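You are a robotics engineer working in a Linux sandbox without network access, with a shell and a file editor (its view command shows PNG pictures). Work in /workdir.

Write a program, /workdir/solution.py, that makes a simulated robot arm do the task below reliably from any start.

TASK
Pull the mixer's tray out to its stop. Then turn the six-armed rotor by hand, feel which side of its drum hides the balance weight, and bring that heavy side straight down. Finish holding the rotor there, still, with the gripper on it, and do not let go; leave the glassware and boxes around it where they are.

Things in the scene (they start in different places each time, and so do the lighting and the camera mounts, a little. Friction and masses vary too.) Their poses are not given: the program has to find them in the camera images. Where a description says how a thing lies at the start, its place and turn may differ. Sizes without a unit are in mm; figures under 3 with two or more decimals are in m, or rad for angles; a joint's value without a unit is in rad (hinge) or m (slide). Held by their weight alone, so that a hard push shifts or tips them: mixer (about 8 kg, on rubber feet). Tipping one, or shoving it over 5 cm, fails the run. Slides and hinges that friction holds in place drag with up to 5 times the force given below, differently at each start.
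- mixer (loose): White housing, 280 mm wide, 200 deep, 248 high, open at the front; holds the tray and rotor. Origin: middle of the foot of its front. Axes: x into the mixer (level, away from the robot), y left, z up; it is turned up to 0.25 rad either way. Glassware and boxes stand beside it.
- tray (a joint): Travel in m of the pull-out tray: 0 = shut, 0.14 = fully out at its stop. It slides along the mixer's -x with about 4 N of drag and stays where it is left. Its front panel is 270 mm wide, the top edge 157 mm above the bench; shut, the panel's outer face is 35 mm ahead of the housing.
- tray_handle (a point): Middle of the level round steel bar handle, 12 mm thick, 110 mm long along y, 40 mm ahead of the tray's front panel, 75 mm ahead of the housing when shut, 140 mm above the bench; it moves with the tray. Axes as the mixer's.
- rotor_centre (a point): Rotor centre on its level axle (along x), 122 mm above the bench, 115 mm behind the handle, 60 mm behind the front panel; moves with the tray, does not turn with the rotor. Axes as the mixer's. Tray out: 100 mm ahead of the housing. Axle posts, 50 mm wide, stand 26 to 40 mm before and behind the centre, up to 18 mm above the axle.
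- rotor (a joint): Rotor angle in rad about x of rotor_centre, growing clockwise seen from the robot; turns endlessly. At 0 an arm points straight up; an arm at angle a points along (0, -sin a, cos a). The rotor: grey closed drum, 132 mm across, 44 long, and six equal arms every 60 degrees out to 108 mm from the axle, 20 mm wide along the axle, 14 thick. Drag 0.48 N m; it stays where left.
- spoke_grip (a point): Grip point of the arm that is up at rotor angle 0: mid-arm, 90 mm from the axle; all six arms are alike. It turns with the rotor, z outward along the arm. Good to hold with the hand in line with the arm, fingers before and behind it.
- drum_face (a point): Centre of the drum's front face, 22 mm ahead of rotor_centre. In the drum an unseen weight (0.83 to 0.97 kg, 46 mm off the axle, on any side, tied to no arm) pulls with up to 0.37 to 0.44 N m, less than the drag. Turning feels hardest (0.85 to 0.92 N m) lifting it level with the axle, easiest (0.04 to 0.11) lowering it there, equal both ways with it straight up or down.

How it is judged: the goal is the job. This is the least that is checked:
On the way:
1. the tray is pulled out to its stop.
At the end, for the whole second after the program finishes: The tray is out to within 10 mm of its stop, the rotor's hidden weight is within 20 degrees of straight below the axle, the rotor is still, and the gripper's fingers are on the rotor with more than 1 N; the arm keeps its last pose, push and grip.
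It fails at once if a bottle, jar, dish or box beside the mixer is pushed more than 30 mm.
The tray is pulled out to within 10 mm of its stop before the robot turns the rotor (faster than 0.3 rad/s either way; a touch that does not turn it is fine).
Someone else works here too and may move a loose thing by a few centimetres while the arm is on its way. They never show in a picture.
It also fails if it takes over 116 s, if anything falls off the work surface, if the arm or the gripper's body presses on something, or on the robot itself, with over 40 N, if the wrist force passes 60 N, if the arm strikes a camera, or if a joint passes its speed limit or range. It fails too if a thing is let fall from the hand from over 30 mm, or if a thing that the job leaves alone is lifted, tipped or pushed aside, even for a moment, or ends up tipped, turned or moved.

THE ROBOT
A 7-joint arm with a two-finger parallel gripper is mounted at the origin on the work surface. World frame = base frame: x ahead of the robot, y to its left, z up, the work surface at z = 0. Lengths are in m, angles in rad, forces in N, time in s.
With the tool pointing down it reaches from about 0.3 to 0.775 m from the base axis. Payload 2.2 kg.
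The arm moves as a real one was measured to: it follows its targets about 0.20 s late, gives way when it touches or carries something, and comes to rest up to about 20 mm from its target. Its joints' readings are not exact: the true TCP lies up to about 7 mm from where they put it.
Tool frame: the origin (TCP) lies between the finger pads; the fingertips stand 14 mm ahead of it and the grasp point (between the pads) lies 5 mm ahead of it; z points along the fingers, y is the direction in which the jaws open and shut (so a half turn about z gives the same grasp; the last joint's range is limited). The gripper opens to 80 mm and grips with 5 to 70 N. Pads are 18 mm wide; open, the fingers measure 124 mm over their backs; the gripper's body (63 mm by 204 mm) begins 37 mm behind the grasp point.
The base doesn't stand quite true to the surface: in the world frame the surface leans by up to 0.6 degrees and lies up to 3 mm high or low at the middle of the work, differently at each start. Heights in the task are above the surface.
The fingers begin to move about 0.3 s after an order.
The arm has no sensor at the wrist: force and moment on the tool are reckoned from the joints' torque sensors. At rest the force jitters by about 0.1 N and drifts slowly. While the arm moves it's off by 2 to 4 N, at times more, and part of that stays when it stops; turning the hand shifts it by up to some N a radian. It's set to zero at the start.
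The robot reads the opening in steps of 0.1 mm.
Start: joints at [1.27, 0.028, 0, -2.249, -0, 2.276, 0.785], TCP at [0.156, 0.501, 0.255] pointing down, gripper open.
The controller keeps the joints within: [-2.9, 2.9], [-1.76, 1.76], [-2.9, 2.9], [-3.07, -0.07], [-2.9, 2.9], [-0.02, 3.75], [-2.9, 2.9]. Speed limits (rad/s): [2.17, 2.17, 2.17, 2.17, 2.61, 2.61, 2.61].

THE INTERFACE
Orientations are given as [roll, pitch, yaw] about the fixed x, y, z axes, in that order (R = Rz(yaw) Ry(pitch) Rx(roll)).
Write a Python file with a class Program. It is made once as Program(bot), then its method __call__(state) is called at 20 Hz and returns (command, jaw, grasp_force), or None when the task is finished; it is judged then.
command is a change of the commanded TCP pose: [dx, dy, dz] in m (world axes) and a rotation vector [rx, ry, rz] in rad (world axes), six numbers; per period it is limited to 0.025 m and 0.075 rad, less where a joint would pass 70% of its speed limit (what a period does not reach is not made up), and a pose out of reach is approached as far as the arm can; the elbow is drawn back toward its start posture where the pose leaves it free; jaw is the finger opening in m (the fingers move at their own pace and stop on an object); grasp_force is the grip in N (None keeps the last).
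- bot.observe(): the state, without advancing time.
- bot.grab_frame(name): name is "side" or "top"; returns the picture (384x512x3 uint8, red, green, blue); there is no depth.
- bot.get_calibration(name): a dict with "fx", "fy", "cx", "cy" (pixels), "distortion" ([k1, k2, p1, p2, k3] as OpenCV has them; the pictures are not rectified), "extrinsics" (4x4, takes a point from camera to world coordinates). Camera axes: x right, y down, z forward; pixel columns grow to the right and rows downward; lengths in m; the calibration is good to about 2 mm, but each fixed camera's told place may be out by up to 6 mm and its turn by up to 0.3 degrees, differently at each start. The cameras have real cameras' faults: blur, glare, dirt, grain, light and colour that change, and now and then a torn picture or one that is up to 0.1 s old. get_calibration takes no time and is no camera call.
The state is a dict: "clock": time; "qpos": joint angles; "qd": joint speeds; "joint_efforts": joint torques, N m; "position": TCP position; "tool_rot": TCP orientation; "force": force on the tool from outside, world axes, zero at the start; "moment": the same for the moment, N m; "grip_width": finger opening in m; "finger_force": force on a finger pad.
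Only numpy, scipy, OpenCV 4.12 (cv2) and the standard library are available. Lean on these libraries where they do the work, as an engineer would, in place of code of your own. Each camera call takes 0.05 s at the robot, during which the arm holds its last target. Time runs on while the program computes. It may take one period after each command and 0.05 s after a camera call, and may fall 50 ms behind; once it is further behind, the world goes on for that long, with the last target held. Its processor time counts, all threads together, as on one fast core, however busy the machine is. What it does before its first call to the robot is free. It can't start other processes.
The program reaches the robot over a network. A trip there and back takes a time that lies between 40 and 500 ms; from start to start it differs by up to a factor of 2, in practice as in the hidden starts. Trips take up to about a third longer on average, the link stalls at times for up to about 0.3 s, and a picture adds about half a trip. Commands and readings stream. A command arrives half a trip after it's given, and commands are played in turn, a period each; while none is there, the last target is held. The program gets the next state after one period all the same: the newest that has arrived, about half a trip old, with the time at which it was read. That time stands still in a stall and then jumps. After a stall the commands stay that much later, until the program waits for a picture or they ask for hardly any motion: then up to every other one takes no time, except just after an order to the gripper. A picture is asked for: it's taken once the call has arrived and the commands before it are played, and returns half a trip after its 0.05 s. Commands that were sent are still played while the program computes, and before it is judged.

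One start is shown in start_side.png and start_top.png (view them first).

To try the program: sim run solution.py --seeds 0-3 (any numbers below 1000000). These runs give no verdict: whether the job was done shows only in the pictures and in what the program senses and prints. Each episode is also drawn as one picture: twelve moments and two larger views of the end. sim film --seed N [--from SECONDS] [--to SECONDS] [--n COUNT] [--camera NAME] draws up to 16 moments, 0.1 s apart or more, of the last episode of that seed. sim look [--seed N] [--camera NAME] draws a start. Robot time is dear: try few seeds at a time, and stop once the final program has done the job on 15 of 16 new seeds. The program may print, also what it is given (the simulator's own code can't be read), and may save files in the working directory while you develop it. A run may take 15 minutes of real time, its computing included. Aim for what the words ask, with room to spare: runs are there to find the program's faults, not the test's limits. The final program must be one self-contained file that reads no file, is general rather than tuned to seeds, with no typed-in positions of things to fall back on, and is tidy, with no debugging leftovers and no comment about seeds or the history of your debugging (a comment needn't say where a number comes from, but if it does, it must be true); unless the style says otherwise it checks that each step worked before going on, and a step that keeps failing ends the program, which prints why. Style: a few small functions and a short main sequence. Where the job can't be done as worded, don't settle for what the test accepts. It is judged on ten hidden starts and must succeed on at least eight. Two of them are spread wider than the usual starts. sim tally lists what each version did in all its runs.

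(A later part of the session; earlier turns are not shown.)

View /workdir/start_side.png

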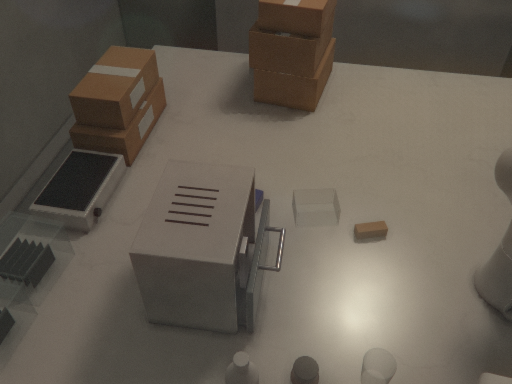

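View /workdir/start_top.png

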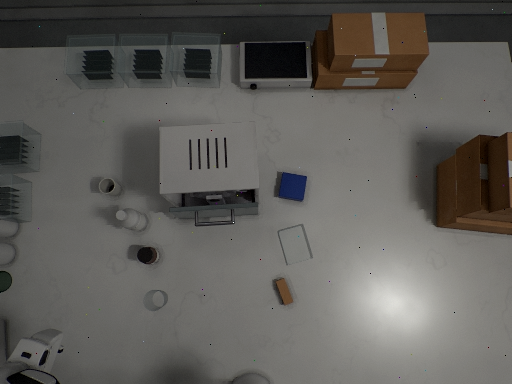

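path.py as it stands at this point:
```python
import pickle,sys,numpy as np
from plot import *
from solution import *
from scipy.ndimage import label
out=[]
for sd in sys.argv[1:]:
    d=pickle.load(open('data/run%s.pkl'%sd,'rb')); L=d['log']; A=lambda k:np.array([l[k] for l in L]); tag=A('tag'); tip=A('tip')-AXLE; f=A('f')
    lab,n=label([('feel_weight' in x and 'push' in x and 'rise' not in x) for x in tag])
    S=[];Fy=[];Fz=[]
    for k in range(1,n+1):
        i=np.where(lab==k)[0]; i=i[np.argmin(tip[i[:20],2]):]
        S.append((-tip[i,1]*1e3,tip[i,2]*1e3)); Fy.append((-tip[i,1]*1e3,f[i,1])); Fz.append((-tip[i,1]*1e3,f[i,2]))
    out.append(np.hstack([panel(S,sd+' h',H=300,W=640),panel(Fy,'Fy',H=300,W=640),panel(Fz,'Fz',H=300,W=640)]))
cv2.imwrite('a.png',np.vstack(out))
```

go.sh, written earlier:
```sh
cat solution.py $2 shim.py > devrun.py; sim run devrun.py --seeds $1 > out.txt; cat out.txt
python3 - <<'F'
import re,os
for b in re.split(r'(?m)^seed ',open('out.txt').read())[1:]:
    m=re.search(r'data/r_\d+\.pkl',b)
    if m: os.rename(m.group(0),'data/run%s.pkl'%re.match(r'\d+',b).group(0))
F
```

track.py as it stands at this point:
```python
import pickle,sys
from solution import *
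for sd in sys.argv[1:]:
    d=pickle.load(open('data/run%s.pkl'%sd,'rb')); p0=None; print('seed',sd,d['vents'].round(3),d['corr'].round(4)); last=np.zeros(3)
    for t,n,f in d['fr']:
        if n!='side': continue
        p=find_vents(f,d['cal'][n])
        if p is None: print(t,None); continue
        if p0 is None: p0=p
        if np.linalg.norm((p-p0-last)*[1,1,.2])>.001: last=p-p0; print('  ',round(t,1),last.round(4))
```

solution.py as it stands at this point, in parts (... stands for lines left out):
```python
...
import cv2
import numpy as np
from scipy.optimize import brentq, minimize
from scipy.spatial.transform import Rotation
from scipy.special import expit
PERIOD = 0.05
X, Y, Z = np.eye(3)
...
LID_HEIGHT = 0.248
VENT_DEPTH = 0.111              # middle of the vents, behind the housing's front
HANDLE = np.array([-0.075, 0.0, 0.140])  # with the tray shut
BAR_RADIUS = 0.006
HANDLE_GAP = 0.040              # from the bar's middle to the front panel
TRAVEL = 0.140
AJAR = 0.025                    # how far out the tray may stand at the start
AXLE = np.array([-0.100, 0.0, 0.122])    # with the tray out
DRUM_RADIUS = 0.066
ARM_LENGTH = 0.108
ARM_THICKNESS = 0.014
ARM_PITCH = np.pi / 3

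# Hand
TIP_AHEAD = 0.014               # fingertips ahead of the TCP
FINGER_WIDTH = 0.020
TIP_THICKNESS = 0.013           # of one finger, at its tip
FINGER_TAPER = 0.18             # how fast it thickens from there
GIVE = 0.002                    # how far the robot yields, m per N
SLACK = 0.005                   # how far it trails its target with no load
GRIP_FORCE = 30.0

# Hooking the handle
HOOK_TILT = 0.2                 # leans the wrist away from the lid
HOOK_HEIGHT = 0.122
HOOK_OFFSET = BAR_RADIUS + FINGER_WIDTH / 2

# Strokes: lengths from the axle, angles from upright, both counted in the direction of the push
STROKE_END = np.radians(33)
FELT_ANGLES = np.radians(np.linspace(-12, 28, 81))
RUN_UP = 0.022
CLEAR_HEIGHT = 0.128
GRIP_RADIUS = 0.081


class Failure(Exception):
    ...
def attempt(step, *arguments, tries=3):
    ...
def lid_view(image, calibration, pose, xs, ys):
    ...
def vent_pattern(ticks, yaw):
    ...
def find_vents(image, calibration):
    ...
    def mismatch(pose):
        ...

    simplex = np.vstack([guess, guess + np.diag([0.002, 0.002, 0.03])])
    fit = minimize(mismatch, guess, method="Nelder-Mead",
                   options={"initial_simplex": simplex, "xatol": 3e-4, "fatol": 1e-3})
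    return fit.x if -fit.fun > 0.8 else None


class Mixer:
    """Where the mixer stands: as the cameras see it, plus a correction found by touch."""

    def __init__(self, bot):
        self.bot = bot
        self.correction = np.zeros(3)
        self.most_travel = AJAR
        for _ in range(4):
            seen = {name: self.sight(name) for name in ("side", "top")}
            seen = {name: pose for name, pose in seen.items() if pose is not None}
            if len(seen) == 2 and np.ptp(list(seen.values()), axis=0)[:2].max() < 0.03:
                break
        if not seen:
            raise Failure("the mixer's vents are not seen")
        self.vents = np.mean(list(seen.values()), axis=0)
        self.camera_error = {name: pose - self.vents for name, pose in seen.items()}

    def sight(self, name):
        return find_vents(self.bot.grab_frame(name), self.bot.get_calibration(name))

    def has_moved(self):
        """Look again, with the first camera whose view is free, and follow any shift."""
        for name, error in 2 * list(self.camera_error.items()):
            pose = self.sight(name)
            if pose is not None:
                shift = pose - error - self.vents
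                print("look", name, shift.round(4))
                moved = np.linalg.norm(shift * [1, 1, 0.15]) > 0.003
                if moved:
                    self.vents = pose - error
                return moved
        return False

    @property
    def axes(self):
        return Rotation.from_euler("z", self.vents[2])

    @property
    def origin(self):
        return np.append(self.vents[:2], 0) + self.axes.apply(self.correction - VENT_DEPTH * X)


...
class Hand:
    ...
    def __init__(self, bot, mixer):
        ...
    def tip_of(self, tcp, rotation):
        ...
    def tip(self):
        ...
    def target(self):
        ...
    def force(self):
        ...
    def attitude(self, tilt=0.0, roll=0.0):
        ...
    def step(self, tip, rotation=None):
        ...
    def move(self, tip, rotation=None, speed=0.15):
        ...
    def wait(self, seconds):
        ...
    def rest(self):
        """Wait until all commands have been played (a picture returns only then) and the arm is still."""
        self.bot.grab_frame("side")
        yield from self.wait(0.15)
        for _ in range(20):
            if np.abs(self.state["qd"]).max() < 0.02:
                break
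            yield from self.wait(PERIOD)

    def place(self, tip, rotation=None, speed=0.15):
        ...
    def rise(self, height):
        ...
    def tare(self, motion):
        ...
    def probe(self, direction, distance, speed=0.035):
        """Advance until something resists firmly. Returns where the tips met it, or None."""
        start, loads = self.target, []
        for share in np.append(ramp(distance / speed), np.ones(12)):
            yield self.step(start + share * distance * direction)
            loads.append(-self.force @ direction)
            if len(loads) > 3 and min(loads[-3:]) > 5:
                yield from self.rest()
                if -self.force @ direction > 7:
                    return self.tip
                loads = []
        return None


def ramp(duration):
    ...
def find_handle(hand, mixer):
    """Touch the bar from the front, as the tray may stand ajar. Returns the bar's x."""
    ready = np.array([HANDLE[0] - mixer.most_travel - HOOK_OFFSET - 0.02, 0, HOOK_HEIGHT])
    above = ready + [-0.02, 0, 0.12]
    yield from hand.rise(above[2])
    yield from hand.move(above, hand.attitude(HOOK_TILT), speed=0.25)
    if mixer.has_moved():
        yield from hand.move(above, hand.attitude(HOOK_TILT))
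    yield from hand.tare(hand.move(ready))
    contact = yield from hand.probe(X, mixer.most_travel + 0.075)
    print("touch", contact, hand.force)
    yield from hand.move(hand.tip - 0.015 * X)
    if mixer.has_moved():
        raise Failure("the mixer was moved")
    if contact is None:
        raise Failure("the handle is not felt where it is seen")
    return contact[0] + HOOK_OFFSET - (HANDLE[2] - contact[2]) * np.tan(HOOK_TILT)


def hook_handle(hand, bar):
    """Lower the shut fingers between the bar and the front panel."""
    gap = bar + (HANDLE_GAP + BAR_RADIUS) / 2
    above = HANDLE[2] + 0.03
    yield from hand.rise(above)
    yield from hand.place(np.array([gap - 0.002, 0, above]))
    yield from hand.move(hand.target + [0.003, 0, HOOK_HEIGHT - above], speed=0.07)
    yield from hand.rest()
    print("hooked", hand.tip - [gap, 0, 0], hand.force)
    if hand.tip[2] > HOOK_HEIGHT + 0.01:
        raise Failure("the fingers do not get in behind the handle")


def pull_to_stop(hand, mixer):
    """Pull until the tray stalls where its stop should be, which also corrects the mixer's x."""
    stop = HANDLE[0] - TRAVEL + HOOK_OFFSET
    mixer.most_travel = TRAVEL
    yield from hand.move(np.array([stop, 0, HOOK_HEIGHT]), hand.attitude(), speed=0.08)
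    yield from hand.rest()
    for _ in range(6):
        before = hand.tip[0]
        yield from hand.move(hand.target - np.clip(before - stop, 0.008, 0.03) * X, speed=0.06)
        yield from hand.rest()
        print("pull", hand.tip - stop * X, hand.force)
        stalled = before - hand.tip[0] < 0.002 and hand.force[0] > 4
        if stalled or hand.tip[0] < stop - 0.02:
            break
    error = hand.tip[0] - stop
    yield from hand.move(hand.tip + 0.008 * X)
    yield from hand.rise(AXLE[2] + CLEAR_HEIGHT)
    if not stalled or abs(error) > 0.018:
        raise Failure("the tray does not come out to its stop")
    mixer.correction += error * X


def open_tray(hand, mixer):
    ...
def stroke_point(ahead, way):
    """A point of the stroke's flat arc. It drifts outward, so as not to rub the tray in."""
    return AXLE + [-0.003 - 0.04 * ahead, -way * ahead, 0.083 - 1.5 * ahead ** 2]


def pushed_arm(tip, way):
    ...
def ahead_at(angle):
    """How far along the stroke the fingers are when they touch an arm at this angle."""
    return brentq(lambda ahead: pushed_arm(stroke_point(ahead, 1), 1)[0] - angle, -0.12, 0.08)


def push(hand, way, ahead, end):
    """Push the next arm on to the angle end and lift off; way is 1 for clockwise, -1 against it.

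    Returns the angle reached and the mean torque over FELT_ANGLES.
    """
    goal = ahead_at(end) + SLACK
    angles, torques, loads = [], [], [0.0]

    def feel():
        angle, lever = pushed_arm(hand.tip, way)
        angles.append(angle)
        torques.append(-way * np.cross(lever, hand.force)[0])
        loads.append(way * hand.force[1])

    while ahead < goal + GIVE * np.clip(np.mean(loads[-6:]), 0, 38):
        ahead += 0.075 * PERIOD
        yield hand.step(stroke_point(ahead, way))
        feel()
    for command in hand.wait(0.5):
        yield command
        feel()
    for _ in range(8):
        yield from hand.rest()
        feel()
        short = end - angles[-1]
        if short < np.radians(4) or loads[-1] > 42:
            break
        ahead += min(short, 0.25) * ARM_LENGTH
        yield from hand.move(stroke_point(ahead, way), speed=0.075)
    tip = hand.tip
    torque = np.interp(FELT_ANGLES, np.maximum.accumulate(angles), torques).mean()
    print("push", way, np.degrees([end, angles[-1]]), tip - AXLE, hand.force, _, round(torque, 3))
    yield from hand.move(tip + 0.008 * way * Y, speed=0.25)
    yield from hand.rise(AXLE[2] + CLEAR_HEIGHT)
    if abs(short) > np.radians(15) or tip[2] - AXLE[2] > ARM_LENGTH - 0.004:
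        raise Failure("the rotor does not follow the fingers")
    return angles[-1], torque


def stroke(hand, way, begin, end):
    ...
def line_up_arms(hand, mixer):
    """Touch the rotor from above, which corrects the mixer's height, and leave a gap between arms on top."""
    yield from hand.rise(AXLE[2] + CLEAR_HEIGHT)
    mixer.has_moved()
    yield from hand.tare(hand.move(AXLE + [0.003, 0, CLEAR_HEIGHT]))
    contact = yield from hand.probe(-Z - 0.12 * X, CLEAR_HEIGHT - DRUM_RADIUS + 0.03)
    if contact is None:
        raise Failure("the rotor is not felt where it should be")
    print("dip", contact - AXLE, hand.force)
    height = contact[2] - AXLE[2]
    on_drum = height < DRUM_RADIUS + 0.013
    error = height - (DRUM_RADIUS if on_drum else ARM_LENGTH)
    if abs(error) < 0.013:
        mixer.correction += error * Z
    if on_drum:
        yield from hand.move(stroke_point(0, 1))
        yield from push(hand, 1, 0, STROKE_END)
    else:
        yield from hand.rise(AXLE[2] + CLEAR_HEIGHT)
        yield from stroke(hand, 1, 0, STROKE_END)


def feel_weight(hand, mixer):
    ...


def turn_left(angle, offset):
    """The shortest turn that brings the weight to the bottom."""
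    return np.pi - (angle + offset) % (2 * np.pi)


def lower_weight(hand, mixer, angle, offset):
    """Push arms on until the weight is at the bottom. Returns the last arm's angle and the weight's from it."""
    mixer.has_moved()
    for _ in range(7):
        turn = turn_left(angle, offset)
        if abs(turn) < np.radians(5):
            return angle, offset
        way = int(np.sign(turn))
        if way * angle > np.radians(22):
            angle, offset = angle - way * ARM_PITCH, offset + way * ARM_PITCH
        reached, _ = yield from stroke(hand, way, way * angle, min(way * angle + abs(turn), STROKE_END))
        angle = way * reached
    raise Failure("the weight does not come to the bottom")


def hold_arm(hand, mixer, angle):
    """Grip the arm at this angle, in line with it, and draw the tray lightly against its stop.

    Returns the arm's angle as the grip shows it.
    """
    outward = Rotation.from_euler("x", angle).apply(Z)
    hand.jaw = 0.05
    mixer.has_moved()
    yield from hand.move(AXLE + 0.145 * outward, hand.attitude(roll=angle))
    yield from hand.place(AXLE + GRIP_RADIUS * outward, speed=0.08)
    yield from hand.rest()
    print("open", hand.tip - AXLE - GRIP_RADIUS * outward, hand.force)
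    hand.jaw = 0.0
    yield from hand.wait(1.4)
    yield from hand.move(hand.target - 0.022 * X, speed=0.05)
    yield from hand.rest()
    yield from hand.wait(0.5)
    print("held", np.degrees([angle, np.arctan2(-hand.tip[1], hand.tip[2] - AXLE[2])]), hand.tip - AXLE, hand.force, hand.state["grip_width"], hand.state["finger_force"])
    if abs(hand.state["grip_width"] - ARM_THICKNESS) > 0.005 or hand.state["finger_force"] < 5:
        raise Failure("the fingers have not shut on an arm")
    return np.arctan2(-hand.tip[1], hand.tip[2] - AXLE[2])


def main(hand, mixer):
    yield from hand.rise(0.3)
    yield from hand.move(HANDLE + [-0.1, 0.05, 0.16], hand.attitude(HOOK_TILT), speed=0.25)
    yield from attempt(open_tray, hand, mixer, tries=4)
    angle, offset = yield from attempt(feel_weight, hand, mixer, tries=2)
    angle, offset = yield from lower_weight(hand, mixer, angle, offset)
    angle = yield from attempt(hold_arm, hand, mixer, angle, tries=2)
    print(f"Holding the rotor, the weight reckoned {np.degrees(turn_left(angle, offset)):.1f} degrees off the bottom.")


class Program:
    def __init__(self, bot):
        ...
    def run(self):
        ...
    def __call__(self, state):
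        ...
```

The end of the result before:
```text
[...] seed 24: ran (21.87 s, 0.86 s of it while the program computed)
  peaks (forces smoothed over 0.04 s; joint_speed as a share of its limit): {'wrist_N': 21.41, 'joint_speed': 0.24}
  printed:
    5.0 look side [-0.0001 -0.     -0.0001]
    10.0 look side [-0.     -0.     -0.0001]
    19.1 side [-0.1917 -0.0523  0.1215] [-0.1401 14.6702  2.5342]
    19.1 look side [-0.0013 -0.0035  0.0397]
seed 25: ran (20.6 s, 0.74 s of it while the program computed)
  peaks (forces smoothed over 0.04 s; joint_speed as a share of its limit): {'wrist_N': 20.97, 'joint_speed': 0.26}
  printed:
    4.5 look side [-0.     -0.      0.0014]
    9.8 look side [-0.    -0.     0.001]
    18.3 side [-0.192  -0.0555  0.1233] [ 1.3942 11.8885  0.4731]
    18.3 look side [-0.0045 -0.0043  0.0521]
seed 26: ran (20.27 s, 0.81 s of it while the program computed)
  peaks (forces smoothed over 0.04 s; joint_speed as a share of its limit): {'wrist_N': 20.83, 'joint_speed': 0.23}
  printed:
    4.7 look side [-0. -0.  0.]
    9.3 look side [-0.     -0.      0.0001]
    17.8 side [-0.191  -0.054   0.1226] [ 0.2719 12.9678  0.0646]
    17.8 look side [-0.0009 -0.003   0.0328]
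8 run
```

```bash
cd /workdir; python3 - <<'E'
import pickle,numpy as np
for sd in (0,1,4,7,9,11,20,21,22,23,24,25,26):
    L=pickle.load(open('data/run%s.pkl'%sd,'rb'))['log']; A=lambda k:np.array([l[k] for l in L]); p=A('tip');t=A('clock')
    m=(p[:,0]<-.09)&(p[:,0]>-.17)&(p[:,2]<.13)&(t>12.5)&(A('f')[:,0]>1); print(sd,A('f')[m].mean(0).round(1))
s=open('solution.py').read()
a=s.index('class Mixer'); b=s.index('    @property\n    def axes')
s=s[:a]+'''class Mixer:
    """Where the mixer stands: as the cameras see it, plus a correction found by touch."""

    def __init__(self, bot):
        self.bot = bot
        self.correction = np.zeros(3)
        self.most_travel = AJAR
        self.shifts = 0
        for _ in range(4):
            seen = {name: self.sight(name) for name in ("side", "top")}
            seen = {name: pose for name, pose in seen.items() if pose is not None}
            if len(seen) == 2 and np.abs(seen["side"] - seen["top"])[:2].max() < 0.03:
                break
        if not seen:
            raise Failure("the mixer's vents are not seen")
        self.vents = np.mean(list(seen.values()), axis=0)
        self.camera = "side" if "side" in seen else "top"  # the arm comes to hide the vents from above
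        self.camera_error = seen[self.camera] - self.vents

    def sight(self, name):
        return find_vents(self.bot.grab_frame(name), self.bot.get_calibration(name))

    def is_shifted(self, pose):
        return pose is not None and np.linalg.norm((pose - self.camera_error - self.vents) * [1, 1, 0.2]) > 0.003

    def follow(self):
        """Look again, and take over a shift that two pictures in a row show."""
        if self.is_shifted(self.sight(self.camera)):
            pose = self.sight(self.camera)
            if self.is_shifted(pose):
                shift = pose - self.camera_error - self.vents
                print(f"The mixer has shifted {1000 * np.hypot(*shift[:2]):.0f} mm and turned {shift[2]:.3f} rad.")
                self.vents = self.vents + shift
                self.shifts += 1

'''+s[b:]
def rep(x,y):
    global s
    assert s.count(x)==1,(x,s.count(x)); s=s.replace(x,y)
rep('''        """Wait until all commands have been played (a picture returns only then) and the arm is still."""
        self.bot.grab_frame("side")
        yield from self.wait(0.15)
''','''        """Look at the mixer, which also waits for all commands to be played, and let the arm come to rest."""
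        self.mixer.follow()
        yield from self.wait(0.1)
''')
rep('''        """Advance until something resists firmly. Returns where the tips met it, or None."""
        start, loads = self.target, []
        for share in np.append(ramp(distance / speed), np.ones(12)):
            yield self.step(start + share * distance * direction)
''','''        """Advance until something resists firmly. Returns where the tips met it, or None."""
        loads = []
        for share in np.append(np.diff(ramp(distance / speed), prepend=0), np.zeros(12)):
            yield self.step(self.target + share * distance * direction)
''')
rep('''                loads = []
        return None''','''                loads = []
        yield from self.rest()
        return None''')
rep('''    if mixer.has_moved():
        yield from hand.move(above, hand.attitude(HOOK_TILT))
''','''    yield from hand.rest()
    yield from hand.move(above, hand.attitude(HOOK_TILT))
    shifts = mixer.shifts
''')
rep('''    if mixer.has_moved():
        raise''','''    if mixer.shifts > shifts:
        raise''')
rep('''    """A point of the stroke's flat arc. It drifts outward, so as not to rub the tray in."""
    return AXLE + [-0.003 - 0.04 * ahead, -way * ahead, 0.083 - 1.5 * ahead ** 2]''',
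'''    """A point of the stroke, which runs level and then bends down.

    Pushing near the arms' ends and partly downward keeps the mixer from sliding on its feet.
    The stroke also drifts outward, so as not to rub the tray in.
    """
    return AXLE + [-0.002 - 0.04 * ahead, -way * ahead, 0.09 - 3.5 * max(ahead + 0.02, 0) ** 2]''')
rep('STROKE_END = np.radians(33)','STROKE_END = np.radians(45)')
rep('np.linspace(-12, 28, 81)','np.linspace(-7, 39, 93)')
rep('-0.12, 0.08)','-0.12, 0.07)')
rep('np.clip(np.mean(loads[-6:]), 0, 38)','np.clip(np.mean(loads[-6:]), 0, 22)')
rep('''    for _ in range(8):
        yield from hand.rest()
        feel()
        short = end - angles[-1]
        if short < np.radians(4) or loads[-1] > 42:
            break
''','''    shifts = hand.mixer.shifts
    for _ in range(6):
        yield from hand.rest()
        feel()
        short = end - angles[-1]
        if short < np.radians(4) or hand.mixer.shifts > shifts:
            break
''')
rep('''    mixer.has_moved()
    yield from hand.tare(hand.move(AXLE + [0.003, 0, CLEAR_HEIGHT]))''','''    yield from hand.tare(hand.move(AXLE + [0.003, 0, CLEAR_HEIGHT]))''')
rep('''        yield from hand.move(stroke_point(0, 1))
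''','''        yield from hand.move(stroke_point(0, 1) + 0.005 * Z)
        yield from hand.wait(0.25)
''')
rep('''    mixer.has_moved()
    for _ in range(7):''','''    for _ in range(7):''')
rep('def lower_weight(hand, mixer, angle','def lower_weight(hand, angle')
rep('lower_weight(hand, mixer, angle','lower_weight(hand, angle')
rep('''        if abs(turn) < np.radians(5):
            return angle, offset
        way = int(np.sign(turn))
        if way * angle > np.radians(22):
            angle, offset = angle - way * ARM_PITCH, offset + way * ARM_PITCH
''','''        if abs(turn) < np.radians(5):
            return arm_nearest(0, angle, offset)
        way = int(np.sign(turn))
        angle, offset = arm_nearest(way * np.radians(9), angle, offset)
''')
rep('''def lower_weight''','''def arm_nearest(direction, angle, offset):
    """Count from the arm that points nearest this direction: its angle, and the weight's angle from it."""
    shift = ARM_PITCH * round((direction - angle) / ARM_PITCH)
    return angle + shift, offset - shift


def lower_weight''')
rep("Returns the last arm's angle and","Returns the top arm's angle and")
rep('''    mixer.has_moved()
    yield from hand.move(AXLE + 0.145''','''    yield from hand.move(AXLE + 0.145''')
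rep('def hold_arm(hand, mixer, angle)','def hold_arm(hand, angle)')
rep('hold_arm, hand, mixer, angle','hold_arm, hand, angle')
rep('hand.target - 0.022 * X','hand.target - 0.018 * X')
assert 'has_moved' not in s
open('solution.py','w').write(s)
E
bash go.sh 7,22,23,30 | grep -v -e data -e drawn; python3 path.py 7 22 23 30; python3 track.py 7 22 23 30
```

View /workdir/a.png

```text
0 [13.6 -0.4 -3.6]
1 [11.8  0.1 -2.5]
4 [12.5  1.  -2.6]
7 [12.8 -0.4 -2.2]
9 [10.  -1.1 -0.6]
11 [10.4 -0.2 -2.7]
20 [12.8 -0.4 -3.9]
21 [ 9.   0.7 -1.8]
22 [12.2 -1.1 -2.4]
23 [ 9.6  0.9 -2. ]
24 [13.  -0.9 -3.2]
25 [13.2 -0.6 -4.2]
26 [12.8 -1.6 -3.5]
seed 7: ran (80.38 s, 3.4 s of it while the program computed)
  peaks (forces smoothed over 0.04 s; joint_speed as a share of its limit): {'wrist_N': 21.31, 'joint_speed': 0.23}
  printed:
    9.8 touch [-0.0809 -0.0022  0.1228] [-13.7162  -3.1033   5.5896]
    13.8 hooked [-0.002  -0.0005  0.1229] [ 0.2653 -0.6588  0.2916]
    17.9 pull [0.0032 0.0025 0.1187] [19.334   1.8766 -8.9226]
    18.8 pull [0.0031 0.0025 0.1186] [20.3148  1.5272 -8.2539]
    24.4 dip [-0.0066 -0.0009  0.0693] [-6.0233 -3.2588 17.5022]
    27.4 push 1 [45.     48.5845] [-0.0017 -0.0471  0.0623] [ 3.9702 17.6934  3.0994] 0 0.576
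    32.6 push 1 [45.     51.5992] [-0.0001 -0.0525  0.0609] [ 1.0396 13.0187  5.7706] 0 1.249
    37.6 push 1 [45.     50.9171] [-0.0005 -0.0518  0.0616] [2.8962 8.574  1.5197] 0 0.817
    42.5 push 1 [45.     49.2897] [-0.0001 -0.048   0.0617] [ 2.966   8.8283 -1.6665] 0 0.626
    47.6 push 1 [45.     46.5262] [ 0.0002 -0.0448  0.0644] [ 1.3019 12.6885  1.7049] 0 0.793
    52.7 push 1 [45.     46.5323] [ 0.     -0.0461  0.0657] [ 1.6323 13.6348  5.3742] 0 1.259
    58.0 push 1 [45.     50.8696] [-0.0002 -0.0512  0.0613] [ 3.5374 19.6634  2.9429] 0 1.458
    58.8 Drag 1.03 N m, weight's pull 0.43 N m, its side known to 1.6 degrees.
    62.1 push -1 [45.     51.4085] [-0.0089  0.053   0.0616] [ 1.3264 -7.8979  1.2258] 0 0.456
    66.8 push -1 [45.     48.2495] [-0.0066  0.0505  0.066 ] [-0.2763 -8.4754  3.767 ] 0 0.677
    71.2 push -1 [13.4761 16.6461] [-0.0065  0.0068  0.0905] [-1.5421 -7.6713  6.1381] 0 0.897
    75.0 open [-0.001  -0.001  -0.0003] [ 1.7862  0.1865 -0.3673]
    78.1 held [-16.6461 -17.0835] [-0.0011  0.0236  0.0769] [8.3299 0.7845 1.3919] 0.013872 29.82823759317398
    78.1 Holding the rotor, the weight reckoned 3.6 degrees off the bottom.
seed 22: ran (74.85 s, 2.98 s of it while the program computed)
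  peaks (forces smoothed over 0.04 s; joint_speed as a share of its limit): {'wrist_N': 20.89, 'joint_speed': 0.31}
  printed:
    10.6 touch [-0.0809  0.0057  0.1225] [-11.8774   0.6006   5.4582]
    14.6 hooked [-0.0017  0.001   0.123 ] [ 0.6888 -1.0948 -0.1918]
    18.7 pull [3.100e-03 1.000e-04 1.197e-01] [17.2922 -2.6121 -8.3914]
    19.8 pull [0.003  0.0002 0.1197] [ 20.5055  -2.5373 -10.0686]
    25.3 dip [-0.0067  0.0047  0.066 ] [-7.8552  3.874  18.025 ]
    29.1 push 1 [45.     45.7072] [-0.01   -0.0458  0.0671] [-1.8339  7.4005  5.4077] 1 0.139
    34.0 push 1 [45.     45.4472] [-0.0084 -0.0514  0.0732] [-2.7489  5.758   8.6041] 0 0.81
    39.2 push 1 [45.     49.4736] [-0.0085 -0.0569  0.069 ] [-3.2931  9.2845 10.1688] 0 1.316
    44.4 push 1 [45.    52.174] [-0.0091 -0.0588  0.0646] [-2.1078 11.1116  8.8463] 0 1.472
    49.8 push 1 [45.     53.4103] [-0.0092 -0.0593  0.0624] [-3.1361  8.0399  5.5262] 0 1.321
    55.0 push 1 [45.     51.7304] [-0.0092 -0.0568  0.064 ] [-0.6379  4.2618  4.2735] 0 0.819
    59.9 push 1 [45.     46.4556] [-0.009  -0.0507  0.0702] [-1.5004  7.0872  4.9155] 0 0.655
    60.7 Drag 1.07 N m, weight's pull 0.44 N m, its side known to 3.4 degrees.
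    64.9 push 1 [45.     47.0609] [-0.0084 -0.0532  0.0711] [-1.3816  5.456   7.591 ] 0 0.879
    69.1 open [-0.0035  0.0013 -0.0003] [0.797  0.1313 1.765 ]
    72.5 held [-12.9391 -12.8556] [-0.004   0.0179  0.0786] [4.4146 1.9622 1.1923] 0.014144 29.762807700408302
    72.5 Holding the rotor, the weight reckoned -0.6 degrees off the bottom.
seed 23: ran (81.13 s, 2.63 s of it while the program computed)
  peaks (forces smoothed over 0.04 s; joint_speed as a share of its limit): {'wrist_N': 17.44, 'joint_speed': 0.26}
  printed:
    9.4 touch [-0.0816  0.0002  0.1226] [-13.0644  -1.8908   3.5313]
    13.0 hooked [-0.0022 -0.0006  0.1225] [-0.3054 -0.0135 -0.3408]
    16.6 pull [0.0034 0.0022 0.117 ] [13.8537  1.9394 -7.8047]
    17.5 pull [0.0033 0.0022 0.117 ] [17.4209  1.8789 -7.1487]
    22.5 dip [-0.0071  0.0003  0.0696] [-5.6375  0.6765 12.055 ]
    25.4 push 1 [45.     51.5692] [-0.0027 -0.0514  0.06  ] [-1.1591 15.2534  6.2538] 0 0.539
    30.3 push 1 [45.     51.3904] [-0.0005 -0.0516  0.0606] [ 0.6838 10.8269  3.4212] 0 0.994
    35.1 push 1 [45.     48.2651] [-0.0012 -0.0483  0.064 ] [0.8994 8.4818 1.314 ] 0 0.681
    40.4 push 1 [45.     46.7428] [-0.0002 -0.0461  0.0652] [ 1.8953 11.318   2.4654] 0 0.798
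    45.4 push 1 [45.     44.4867] [-0.0002 -0.0444  0.0684] [ 2.2379 12.8131  5.4623] 0 1.103
    50.2 push 1 [45.     48.6004] [-0.0009 -0.0507  0.0655] [ 0.5756 15.5833  6.1501] 0 1.438
    55.4 push 1 [45.     51.6409] [ 0.0002 -0.0517  0.0601] [ 3.9464 13.5694  3.9568] 0 1.359
    56.3 Drag 1.06 N m, weight's pull 0.39 N m, its side known to 2.3 degrees.
    59.4 push -1 [45.     50.7698] [-0.0073  0.0514  0.0616] [  1.2633 -10.4086   2.4478] 0 0.607
    64.0 push -1 [45.     48.9202] [-0.0045  0.0505  0.0646] [ 1.8908 -8.5599  0.9899] 0 0.672
    68.7 push -1 [45.    48.202] [-0.0043  0.0503  0.066 ] [ 0.5081 -8.9875  3.0503] 0 0.776
    73.0 push -1 [-5.7114 -8.0263] [-0.0045 -0.038   0.0894] [ -2.7621 -12.2394   2.3557] 1 1.242
    76.2 open [-0.0031 -0.0006 -0.0014] [ 0.5516  0.9579 -0.9973]
    79.1 held [8.0263 8.4676] [-0.0033 -0.0117  0.0786] [ 4.9319 -0.1692 -0.0526] 0.013872 29.93392825126648
    79.1 Holding the rotor, the weight reckoned -2.8 degrees off the bottom.
seed 30: ran (77.95 s, 3.26 s of it while the program computed)
  peaks (forces smoothed over 0.04 s; joint_speed as a share of its limit): {'wrist_N': 18.01, 'joint_speed': 0.34}
  printed:
    8.8 touch [-0.084   0.0008  0.123 ] [-7.5713  0.0172  1.5676]
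    12.3 hooked [-0.0015 -0.0004  0.123 ] [-0.4815 -1.1027 -0.0292]
    15.9 pull [0.0041 0.0011 0.1174] [12.8179  2.7149 -7.0699]
    16.8 pull [0.0039 0.0011 0.1174] [15.3961  2.9354 -8.8539]
    22.0 dip [-0.0078  0.0015  0.0642] [-4.637  -1.2001 14.7889]
    24.9 push 1 [45.     50.8264] [-0.0031 -0.0524  0.0623] [ 1.778  10.011   5.0393] 0 0.465
    29.8 push 1 [45.     50.7895] [-0.001  -0.0531  0.063 ] [1.2049 8.9458 1.4564] 0 0.828
    34.6 push 1 [45.     47.2028] [-0.     -0.0477  0.0657] [ 3.7796 11.6093  1.6296] 0 0.729
    39.8 push 1 [45.    46.011] [-0.0004 -0.048   0.0686] [ 3.5768 11.6079  3.7449] 0 0.936
    44.7 push 1 [45.     50.3312] [-0.0006 -0.0541  0.0647] [ 2.9403 14.1691  8.1588] 0 1.351
    49.9 push 1 [45.     50.6191] [-0.0002 -0.052   0.0624] [ 2.8828 13.745   6.0705] 0 1.485
    55.0 push 1 [45.     51.8976] [-0.     -0.0533  0.0609] [ 4.2452 12.3934  4.8079] 0 1.247
    55.8 Drag 1.10 N m, weight's pull 0.40 N m, its side known to 1.8 degrees.
    59.8 push 1 [45.     51.2223] [-0.0017 -0.0534  0.0623] [1.6773 8.2238 1.9411] 0 0.842
    64.4 push 1 [45.     47.0713] [-0.0013 -0.0483  0.0666] [ 3.1244 10.105   2.5518] 0 0.712
    69.2 push 1 [37.1394 36.2549] [-0.0009 -0.0356  0.0781] [0.2952 9.4813 5.9537] 0 0.957
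    72.9 open [-0.0017  0.0001  0.0002] [0.916  1.797  0.5735]
    76.0 held [-23.7451 -24.1962] [-0.0017  0.0333  0.0741] [ 6.1325  0.6081 -0.1709] 0.014008 29.843804048141465
    76.0 Holding the rotor, the weight reckoned 1.3 degrees off the bottom.
4 run
seed 7 [ 0.709  0.157 -0.135] [0.0031 0.     0.0033]
seed 22 [ 0.704 -0.139  0.079] [0.003 0.    0.   ]
seed 23 [ 0.823 -0.031 -0.192] [0.0033 0.     0.0036]
seed 30 [0.707 0.104 0.046] [ 0.0039  0.     -0.0018]
```

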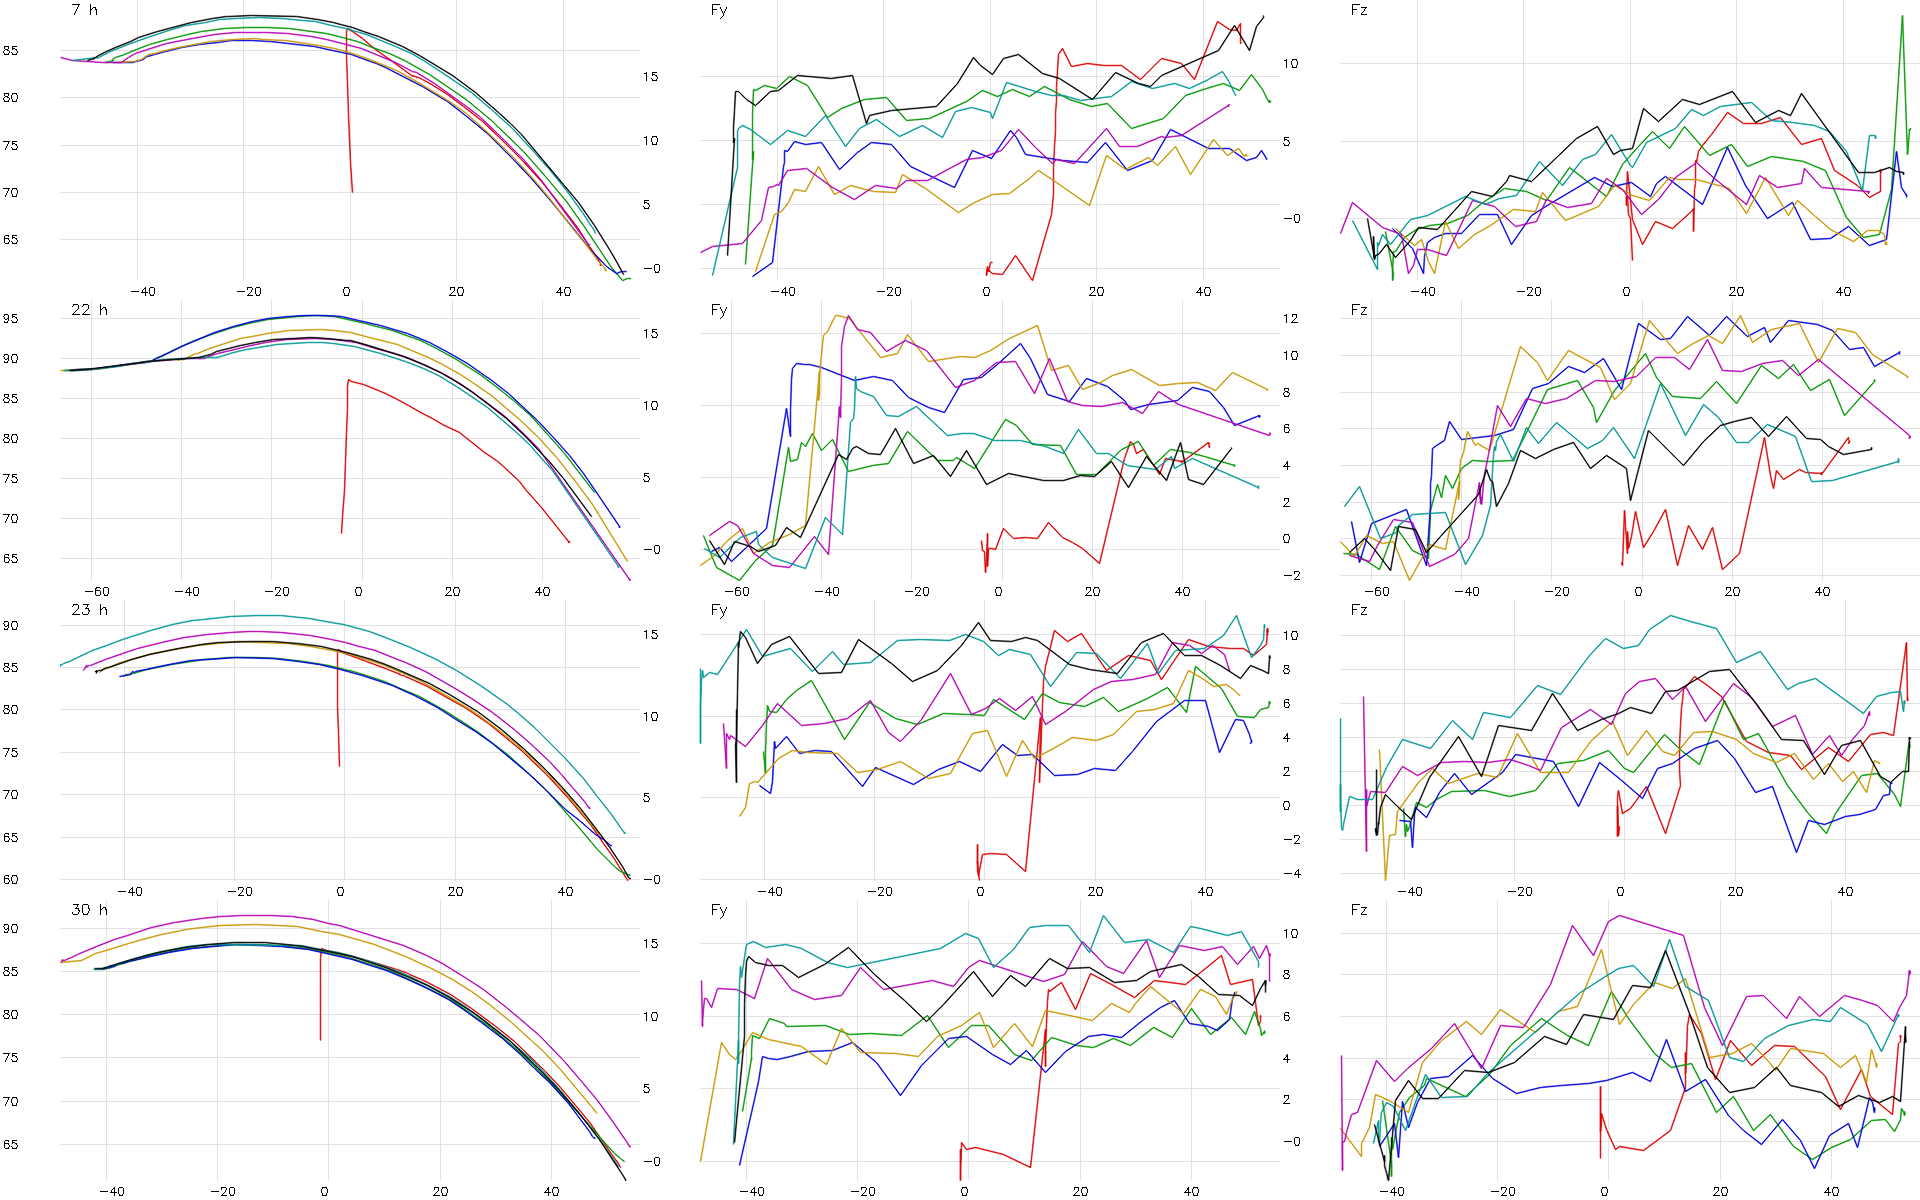

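```bash
cd /workdir; python3 - <<'E'
s=open('solution.py').read()
def rep(x,y):
    global s
    assert s.count(x)==1,(x,s.count(x)); s=s.replace(x,y)
rep('SLACK = 0.005                   # how far it trails its target with no load\n','')
rep(' + SLACK','')
rep('np.radians(45)','np.radians(43)')
rep('np.linspace(-7, 39, 93)','np.linspace(-9, 37, 93)')
rep('0.09 - 3.5 * max(ahead + 0.02, 0) ** 2','0.088 - 3.3 * max(ahead + 0.02, 0) ** 2')
rep('way * np.radians(9)','way * np.radians(7)')
open('solution.py','w').write(s)
E
cat > rev.py <<'E'

_sight=Mixer.sight
_OFF=np.array([[.035,0,0],[0,.04,.05],[-.03,-.02,-.05],[.025,-.03,0]])
def _fake(self,name):
    p=_sight(self,name)
    if not hasattr(self,'k'): self.k=int(p[0]*1e5)%4; print('fake',_OFF[self.k])
    return p+_OFF[self.k] if p is not None and _now[0]<7 else p
Mixer.sight=_fake
def main(hand, mixer):
    yield from hand.rise(0.3)
    yield from hand.move(HANDLE + [-0.1, 0.05, 0.16], hand.attitude(HOOK_TILT), speed=0.25)
    yield from attempt(open_tray, hand, mixer, tries=4)
    angle, offset = yield from attempt(feel_weight, hand, mixer, tries=2)
    T=[];W=[]
    for k in range(7):
        angle, offset = arm_nearest(-np.radians(7), angle, offset)
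        r,t=yield from stroke(hand,-1,-angle if k==0 else STROKE_END-ARM_PITCH,STROKE_END)
        angle=-r
        if k: T.append(t); W.append(offset-FELT_ANGLES.mean())
    W=np.array(W); c=np.linalg.lstsq(np.c_[np.ones(6),np.sin(W),np.cos(W)],T)[0]
    print('REVERSE drag %.2f pull %.2f differs by %.1f deg'%(c[0],np.hypot(c[1],c[2]),np.degrees(np.arctan2(c[2],c[1]))))
E
bash go.sh 31-33 rev.py | grep -v -e data -e drawn; python3 path.py 31 32 33
```

View /workdir/a.png

```text
seed 31: ran (102.72 s, 3.63 s of it while the program computed)
  peaks (forces smoothed over 0.04 s; joint_speed as a share of its limit): {'wrist_N': 18.43, 'joint_speed': 0.25}
  printed:
    0.0 fake [ 0.025 -0.03   0.   ]
    8.9 The mixer has shifted 39 mm and turned 0.004 rad.
    10.2 touch [-0.0851 -0.0234  0.1225] [-9.4718  1.4887  2.617 ]
    10.6 Trying again: the mixer was moved.
    17.0 touch [-0.085   0.0036  0.1225] [-19.664   -1.1229   6.3694]
    20.9 hooked [-0.002   0.0009  0.1228] [0.0831 0.129  0.6554]
    24.7 pull [-1.000e-04  1.400e-03  1.159e-01] [ 6.7231 -2.774  -2.4171]
    25.7 pull [-0.0003  0.0015  0.1159] [ 9.6848 -2.986  -3.7299]
    31.1 dip [-0.005   0.0035  0.0671] [-4.4284  3.6125 16.4201]
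    35.8 push 1 [43.     45.6291] [-0.0108 -0.0451  0.0666] [-0.5828 13.5093  9.0389] 2 0.132
    41.0 push 1 [43.     42.5104] [-0.0051 -0.044   0.0726] [ 1.0771 12.5806 10.173 ] 0 1.479
    46.1 push 1 [43.     44.9219] [-0.0046 -0.0484  0.0714] [3.3814 9.3882 8.1511] 0 1.329
    51.1 push 1 [43.     43.5293] [-0.0052 -0.0453  0.0715] [3.4342 5.9888 4.9575] 0 0.893
    56.0 push 1 [43.     43.0221] [-0.005  -0.0452  0.0726] [2.3512 7.1814 5.9011] 0 0.744
    60.9 push 1 [43.     41.2236] [-0.005  -0.0431  0.0747] [1.5691 6.933  6.7223] 0 0.995
    66.0 push 1 [43.     42.5847] [-0.0047 -0.046   0.0745] [ 1.2301  9.6179 11.0367] 0 1.325
    66.8 Drag 1.13 N m, weight's pull 0.37 N m, its side known to 3.1 degrees.
    69.6 push -1 [43.     41.3034] [-0.0031  0.0378  0.0684] [  3.1085 -11.8716   1.0987] 0 0.28
    74.5 push -1 [43.     39.0518] [0.0001 0.0384 0.0744] [  4.2295 -10.9023   3.0987] 0 0.927
    79.4 push -1 [43.     43.0942] [-0.0007  0.0449  0.0721] [  2.3648 -13.4286   8.2994] 0 1.296
    84.5 push -1 [43.    43.973] [0.0005 0.0439 0.0691] [  4.963  -13.6016   4.9819] 0 1.364
    89.6 push -1 [43.     46.5384] [0.0002 0.0463 0.0658] [  4.4878 -11.1697   1.7943] 0 1.09
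    94.6 push -1 [43.     45.5937] [-0.0007  0.0454  0.067 ] [ 3.045  -8.523   1.7803] 0 0.742
    99.5 push -1 [43.     41.1123] [0.0002 0.0385 0.0697] [  5.1758 -10.5644   1.2756] 0 0.621
    100.3 REVERSE drag 1.01 pull 0.38 differs by 6.6 deg
seed 32: ran (100.4 s, 3.58 s of it while the program computed)
  peaks (forces smoothed over 0.04 s; joint_speed as a share of its limit): {'wrist_N': 21.48, 'joint_speed': 0.25}
  printed:
    0.0 fake [ 0.025 -0.03   0.   ]
    8.3 The mixer has shifted 39 mm and turned -0.001 rad.
    9.5 touch [-0.0835 -0.025   0.1228] [-12.1818   0.5081   4.4176]
    10.0 Trying again: the mixer was moved.
    16.2 touch [-0.0821  0.0016  0.1226] [-12.6078  -0.2373   4.391 ]
    19.9 hooked [-0.0018 -0.0003  0.1229] [-0.4204 -0.5735  0.6243]
    23.9 pull [0.0023 0.0002 0.1171] [15.722  -0.9424 -8.6146]
    24.8 pull [0.0023 0.0003 0.117 ] [17.5675 -0.0404 -8.5379]
    30.5 dip [-0.0075  0.0024  0.0677] [-4.6045  0.94   19.04  ]
    34.1 push 1 [43.     45.5863] [-0.0049 -0.0475  0.0691] [ 0.5267 10.0929  2.9046] 1 0.142
    38.9 push 1 [43.     40.1877] [-0.0007 -0.0433  0.0775] [0.509  8.4928 7.401 ] 0 0.989
    44.0 push 1 [43.     42.3057] [-0.0012 -0.0498  0.0794] [-1.0813  9.1736 11.2901] 0 1.435
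    49.1 push 1 [43.     46.2544] [-0.0008 -0.0538  0.0736] [2.8019 9.4552 8.3751] 0 1.524
    54.0 push 1 [43.    45.864] [-0.0004 -0.0506  0.0715] [3.9294 6.8121 4.4183] 0 1.144
    58.8 push 1 [43.     44.4829] [-0.0005 -0.0489  0.073 ] [3.659  4.4184 3.0868] 0 0.784
    63.5 push 1 [43.     40.5701] [-0.0006 -0.0441  0.0775] [1.2809 6.5589 4.7954] 0 0.689
    64.3 Drag 1.09 N m, weight's pull 0.44 N m, its side known to 2.1 degrees.
    67.3 push -1 [43.     45.1636] [-0.0057  0.0414  0.064 ] [ -0.0469 -14.4427   4.7143] 0 0.614
    72.4 push -1 [43.     47.5904] [-0.0018  0.044   0.0616] [  0.838  -15.5443   5.9031] 0 1.471
    77.5 push -1 [43.     47.2263] [-0.0018  0.0436  0.0619] [  0.6262 -15.1613   3.6954] 0 1.192
    82.3 push -1 [43.    48.565] [-0.004   0.0494  0.0644] [ 0.1659 -7.7675  1.4063] 0 0.835
    87.3 push -1 [43.     47.1364] [-0.0035  0.0463  0.0645] [ 1.7139 -9.6447 -1.106 ] 0 0.707
    92.2 push -1 [43.     43.8026] [-0.0017  0.0392  0.0645] [  0.6317 -14.0422   1.7321] 0 0.878
    97.4 push -1 [43.     43.0262] [-0.0017  0.0406  0.0677] [  1.2408 -17.2958   3.9525] 0 1.331
    98.2 REVERSE drag 1.07 pull 0.39 differs by 1.2 deg
seed 33: ran (99.37 s, 3.48 s of it while the program computed)
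  peaks (forces smoothed over 0.04 s; joint_speed as a share of its limit): {'wrist_N': 24.0, 'joint_speed': 0.27}
  printed:
    0.0 fake [0.035 0.    0.   ]
    7.9 The mixer has shifted 35 mm and turned 0.001 rad.
    9.1 touch [-0.0813  0.0059  0.1231] [-10.6127  -2.0407   5.9062]
    9.6 Trying again: the mixer was moved.
    16.0 touch [-0.0787  0.0015  0.1228] [-16.8996   0.8118   7.7361]
    19.8 hooked [-0.0018 -0.0003  0.1229] [ 1.0487  1.7294 -0.129 ]
    23.7 pull [0.005  0.0003 0.1193] [ 19.1708  -0.9186 -10.3173]
    24.6 pull [0.0048 0.0003 0.1193] [ 21.4558   0.4136 -10.8121]
    28.8 dip [-0.0043  0.0026  0.1081] [-7.232  -0.4811 16.4252]
    32.7 push 1 [43.     44.6692] [-0.004  -0.0462  0.0698] [1.4632 7.671  0.7236] 0 0.67
    37.5 push 1 [43.     39.5422] [-0.001  -0.0419  0.0774] [3.4576 7.5888 5.5236] 0 0.728
    42.6 push 1 [43.     40.1912] [-0.0018 -0.0458  0.0804] [ 1.2255 10.3297  9.3252] 0 1.157
    47.7 push 1 [43.     42.9304] [-0.0019 -0.0496  0.0775] [ 1.3111 12.4245  9.2215] 0 1.52
    52.7 push 1 [43.     45.2605] [-0.0015 -0.0509  0.0732] [-0.2261 10.4875  6.3082] 0 1.395
    57.8 push 1 [43.     44.5722] [-0.0011 -0.0484  0.0723] [2.3237 7.576  4.7735] 0 1.034
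    62.6 push 1 [43.     44.1245] [-0.0012 -0.0481  0.073 ] [3.3442 4.731  3.8252] 0 0.74
    63.3 Drag 1.10 N m, weight's pull 0.42 N m, its side known to 3.1 degrees.
    66.3 push -1 [43.     47.4025] [-0.0063  0.0441  0.062 ] [  1.0805 -16.2788   3.0677] 0 0.724
    71.5 push -1 [43.     48.7428] [-0.0026  0.0471  0.062 ] [  2.6476 -14.8534   4.7392] 0 1.3
    76.4 push -1 [43.     47.5345] [-0.0044  0.0475  0.0649] [ 2.9938 -7.2615 -0.4185] 0 0.921
    81.3 push -1 [43.     45.4475] [-0.0044  0.045   0.067 ] [ 4.3203 -8.3947  0.5083] 0 0.656
    86.3 push -1 [43.     43.7199] [-0.0025  0.0412  0.0668] [  6.1507 -11.3384   2.8   ] 0 0.791
    91.2 push -1 [43.    44.431] [-0.0025  0.0428  0.0669] [  2.6105 -15.9376   4.7149] 0 1.205
    96.3 push -1 [43.     46.3317] [-0.0025  0.0448  0.0648] [  2.0253 -16.6693   6.3786] 0 1.38
    97.2 REVERSE drag 1.04 pull 0.38 differs by -0.2 deg
3 run
```

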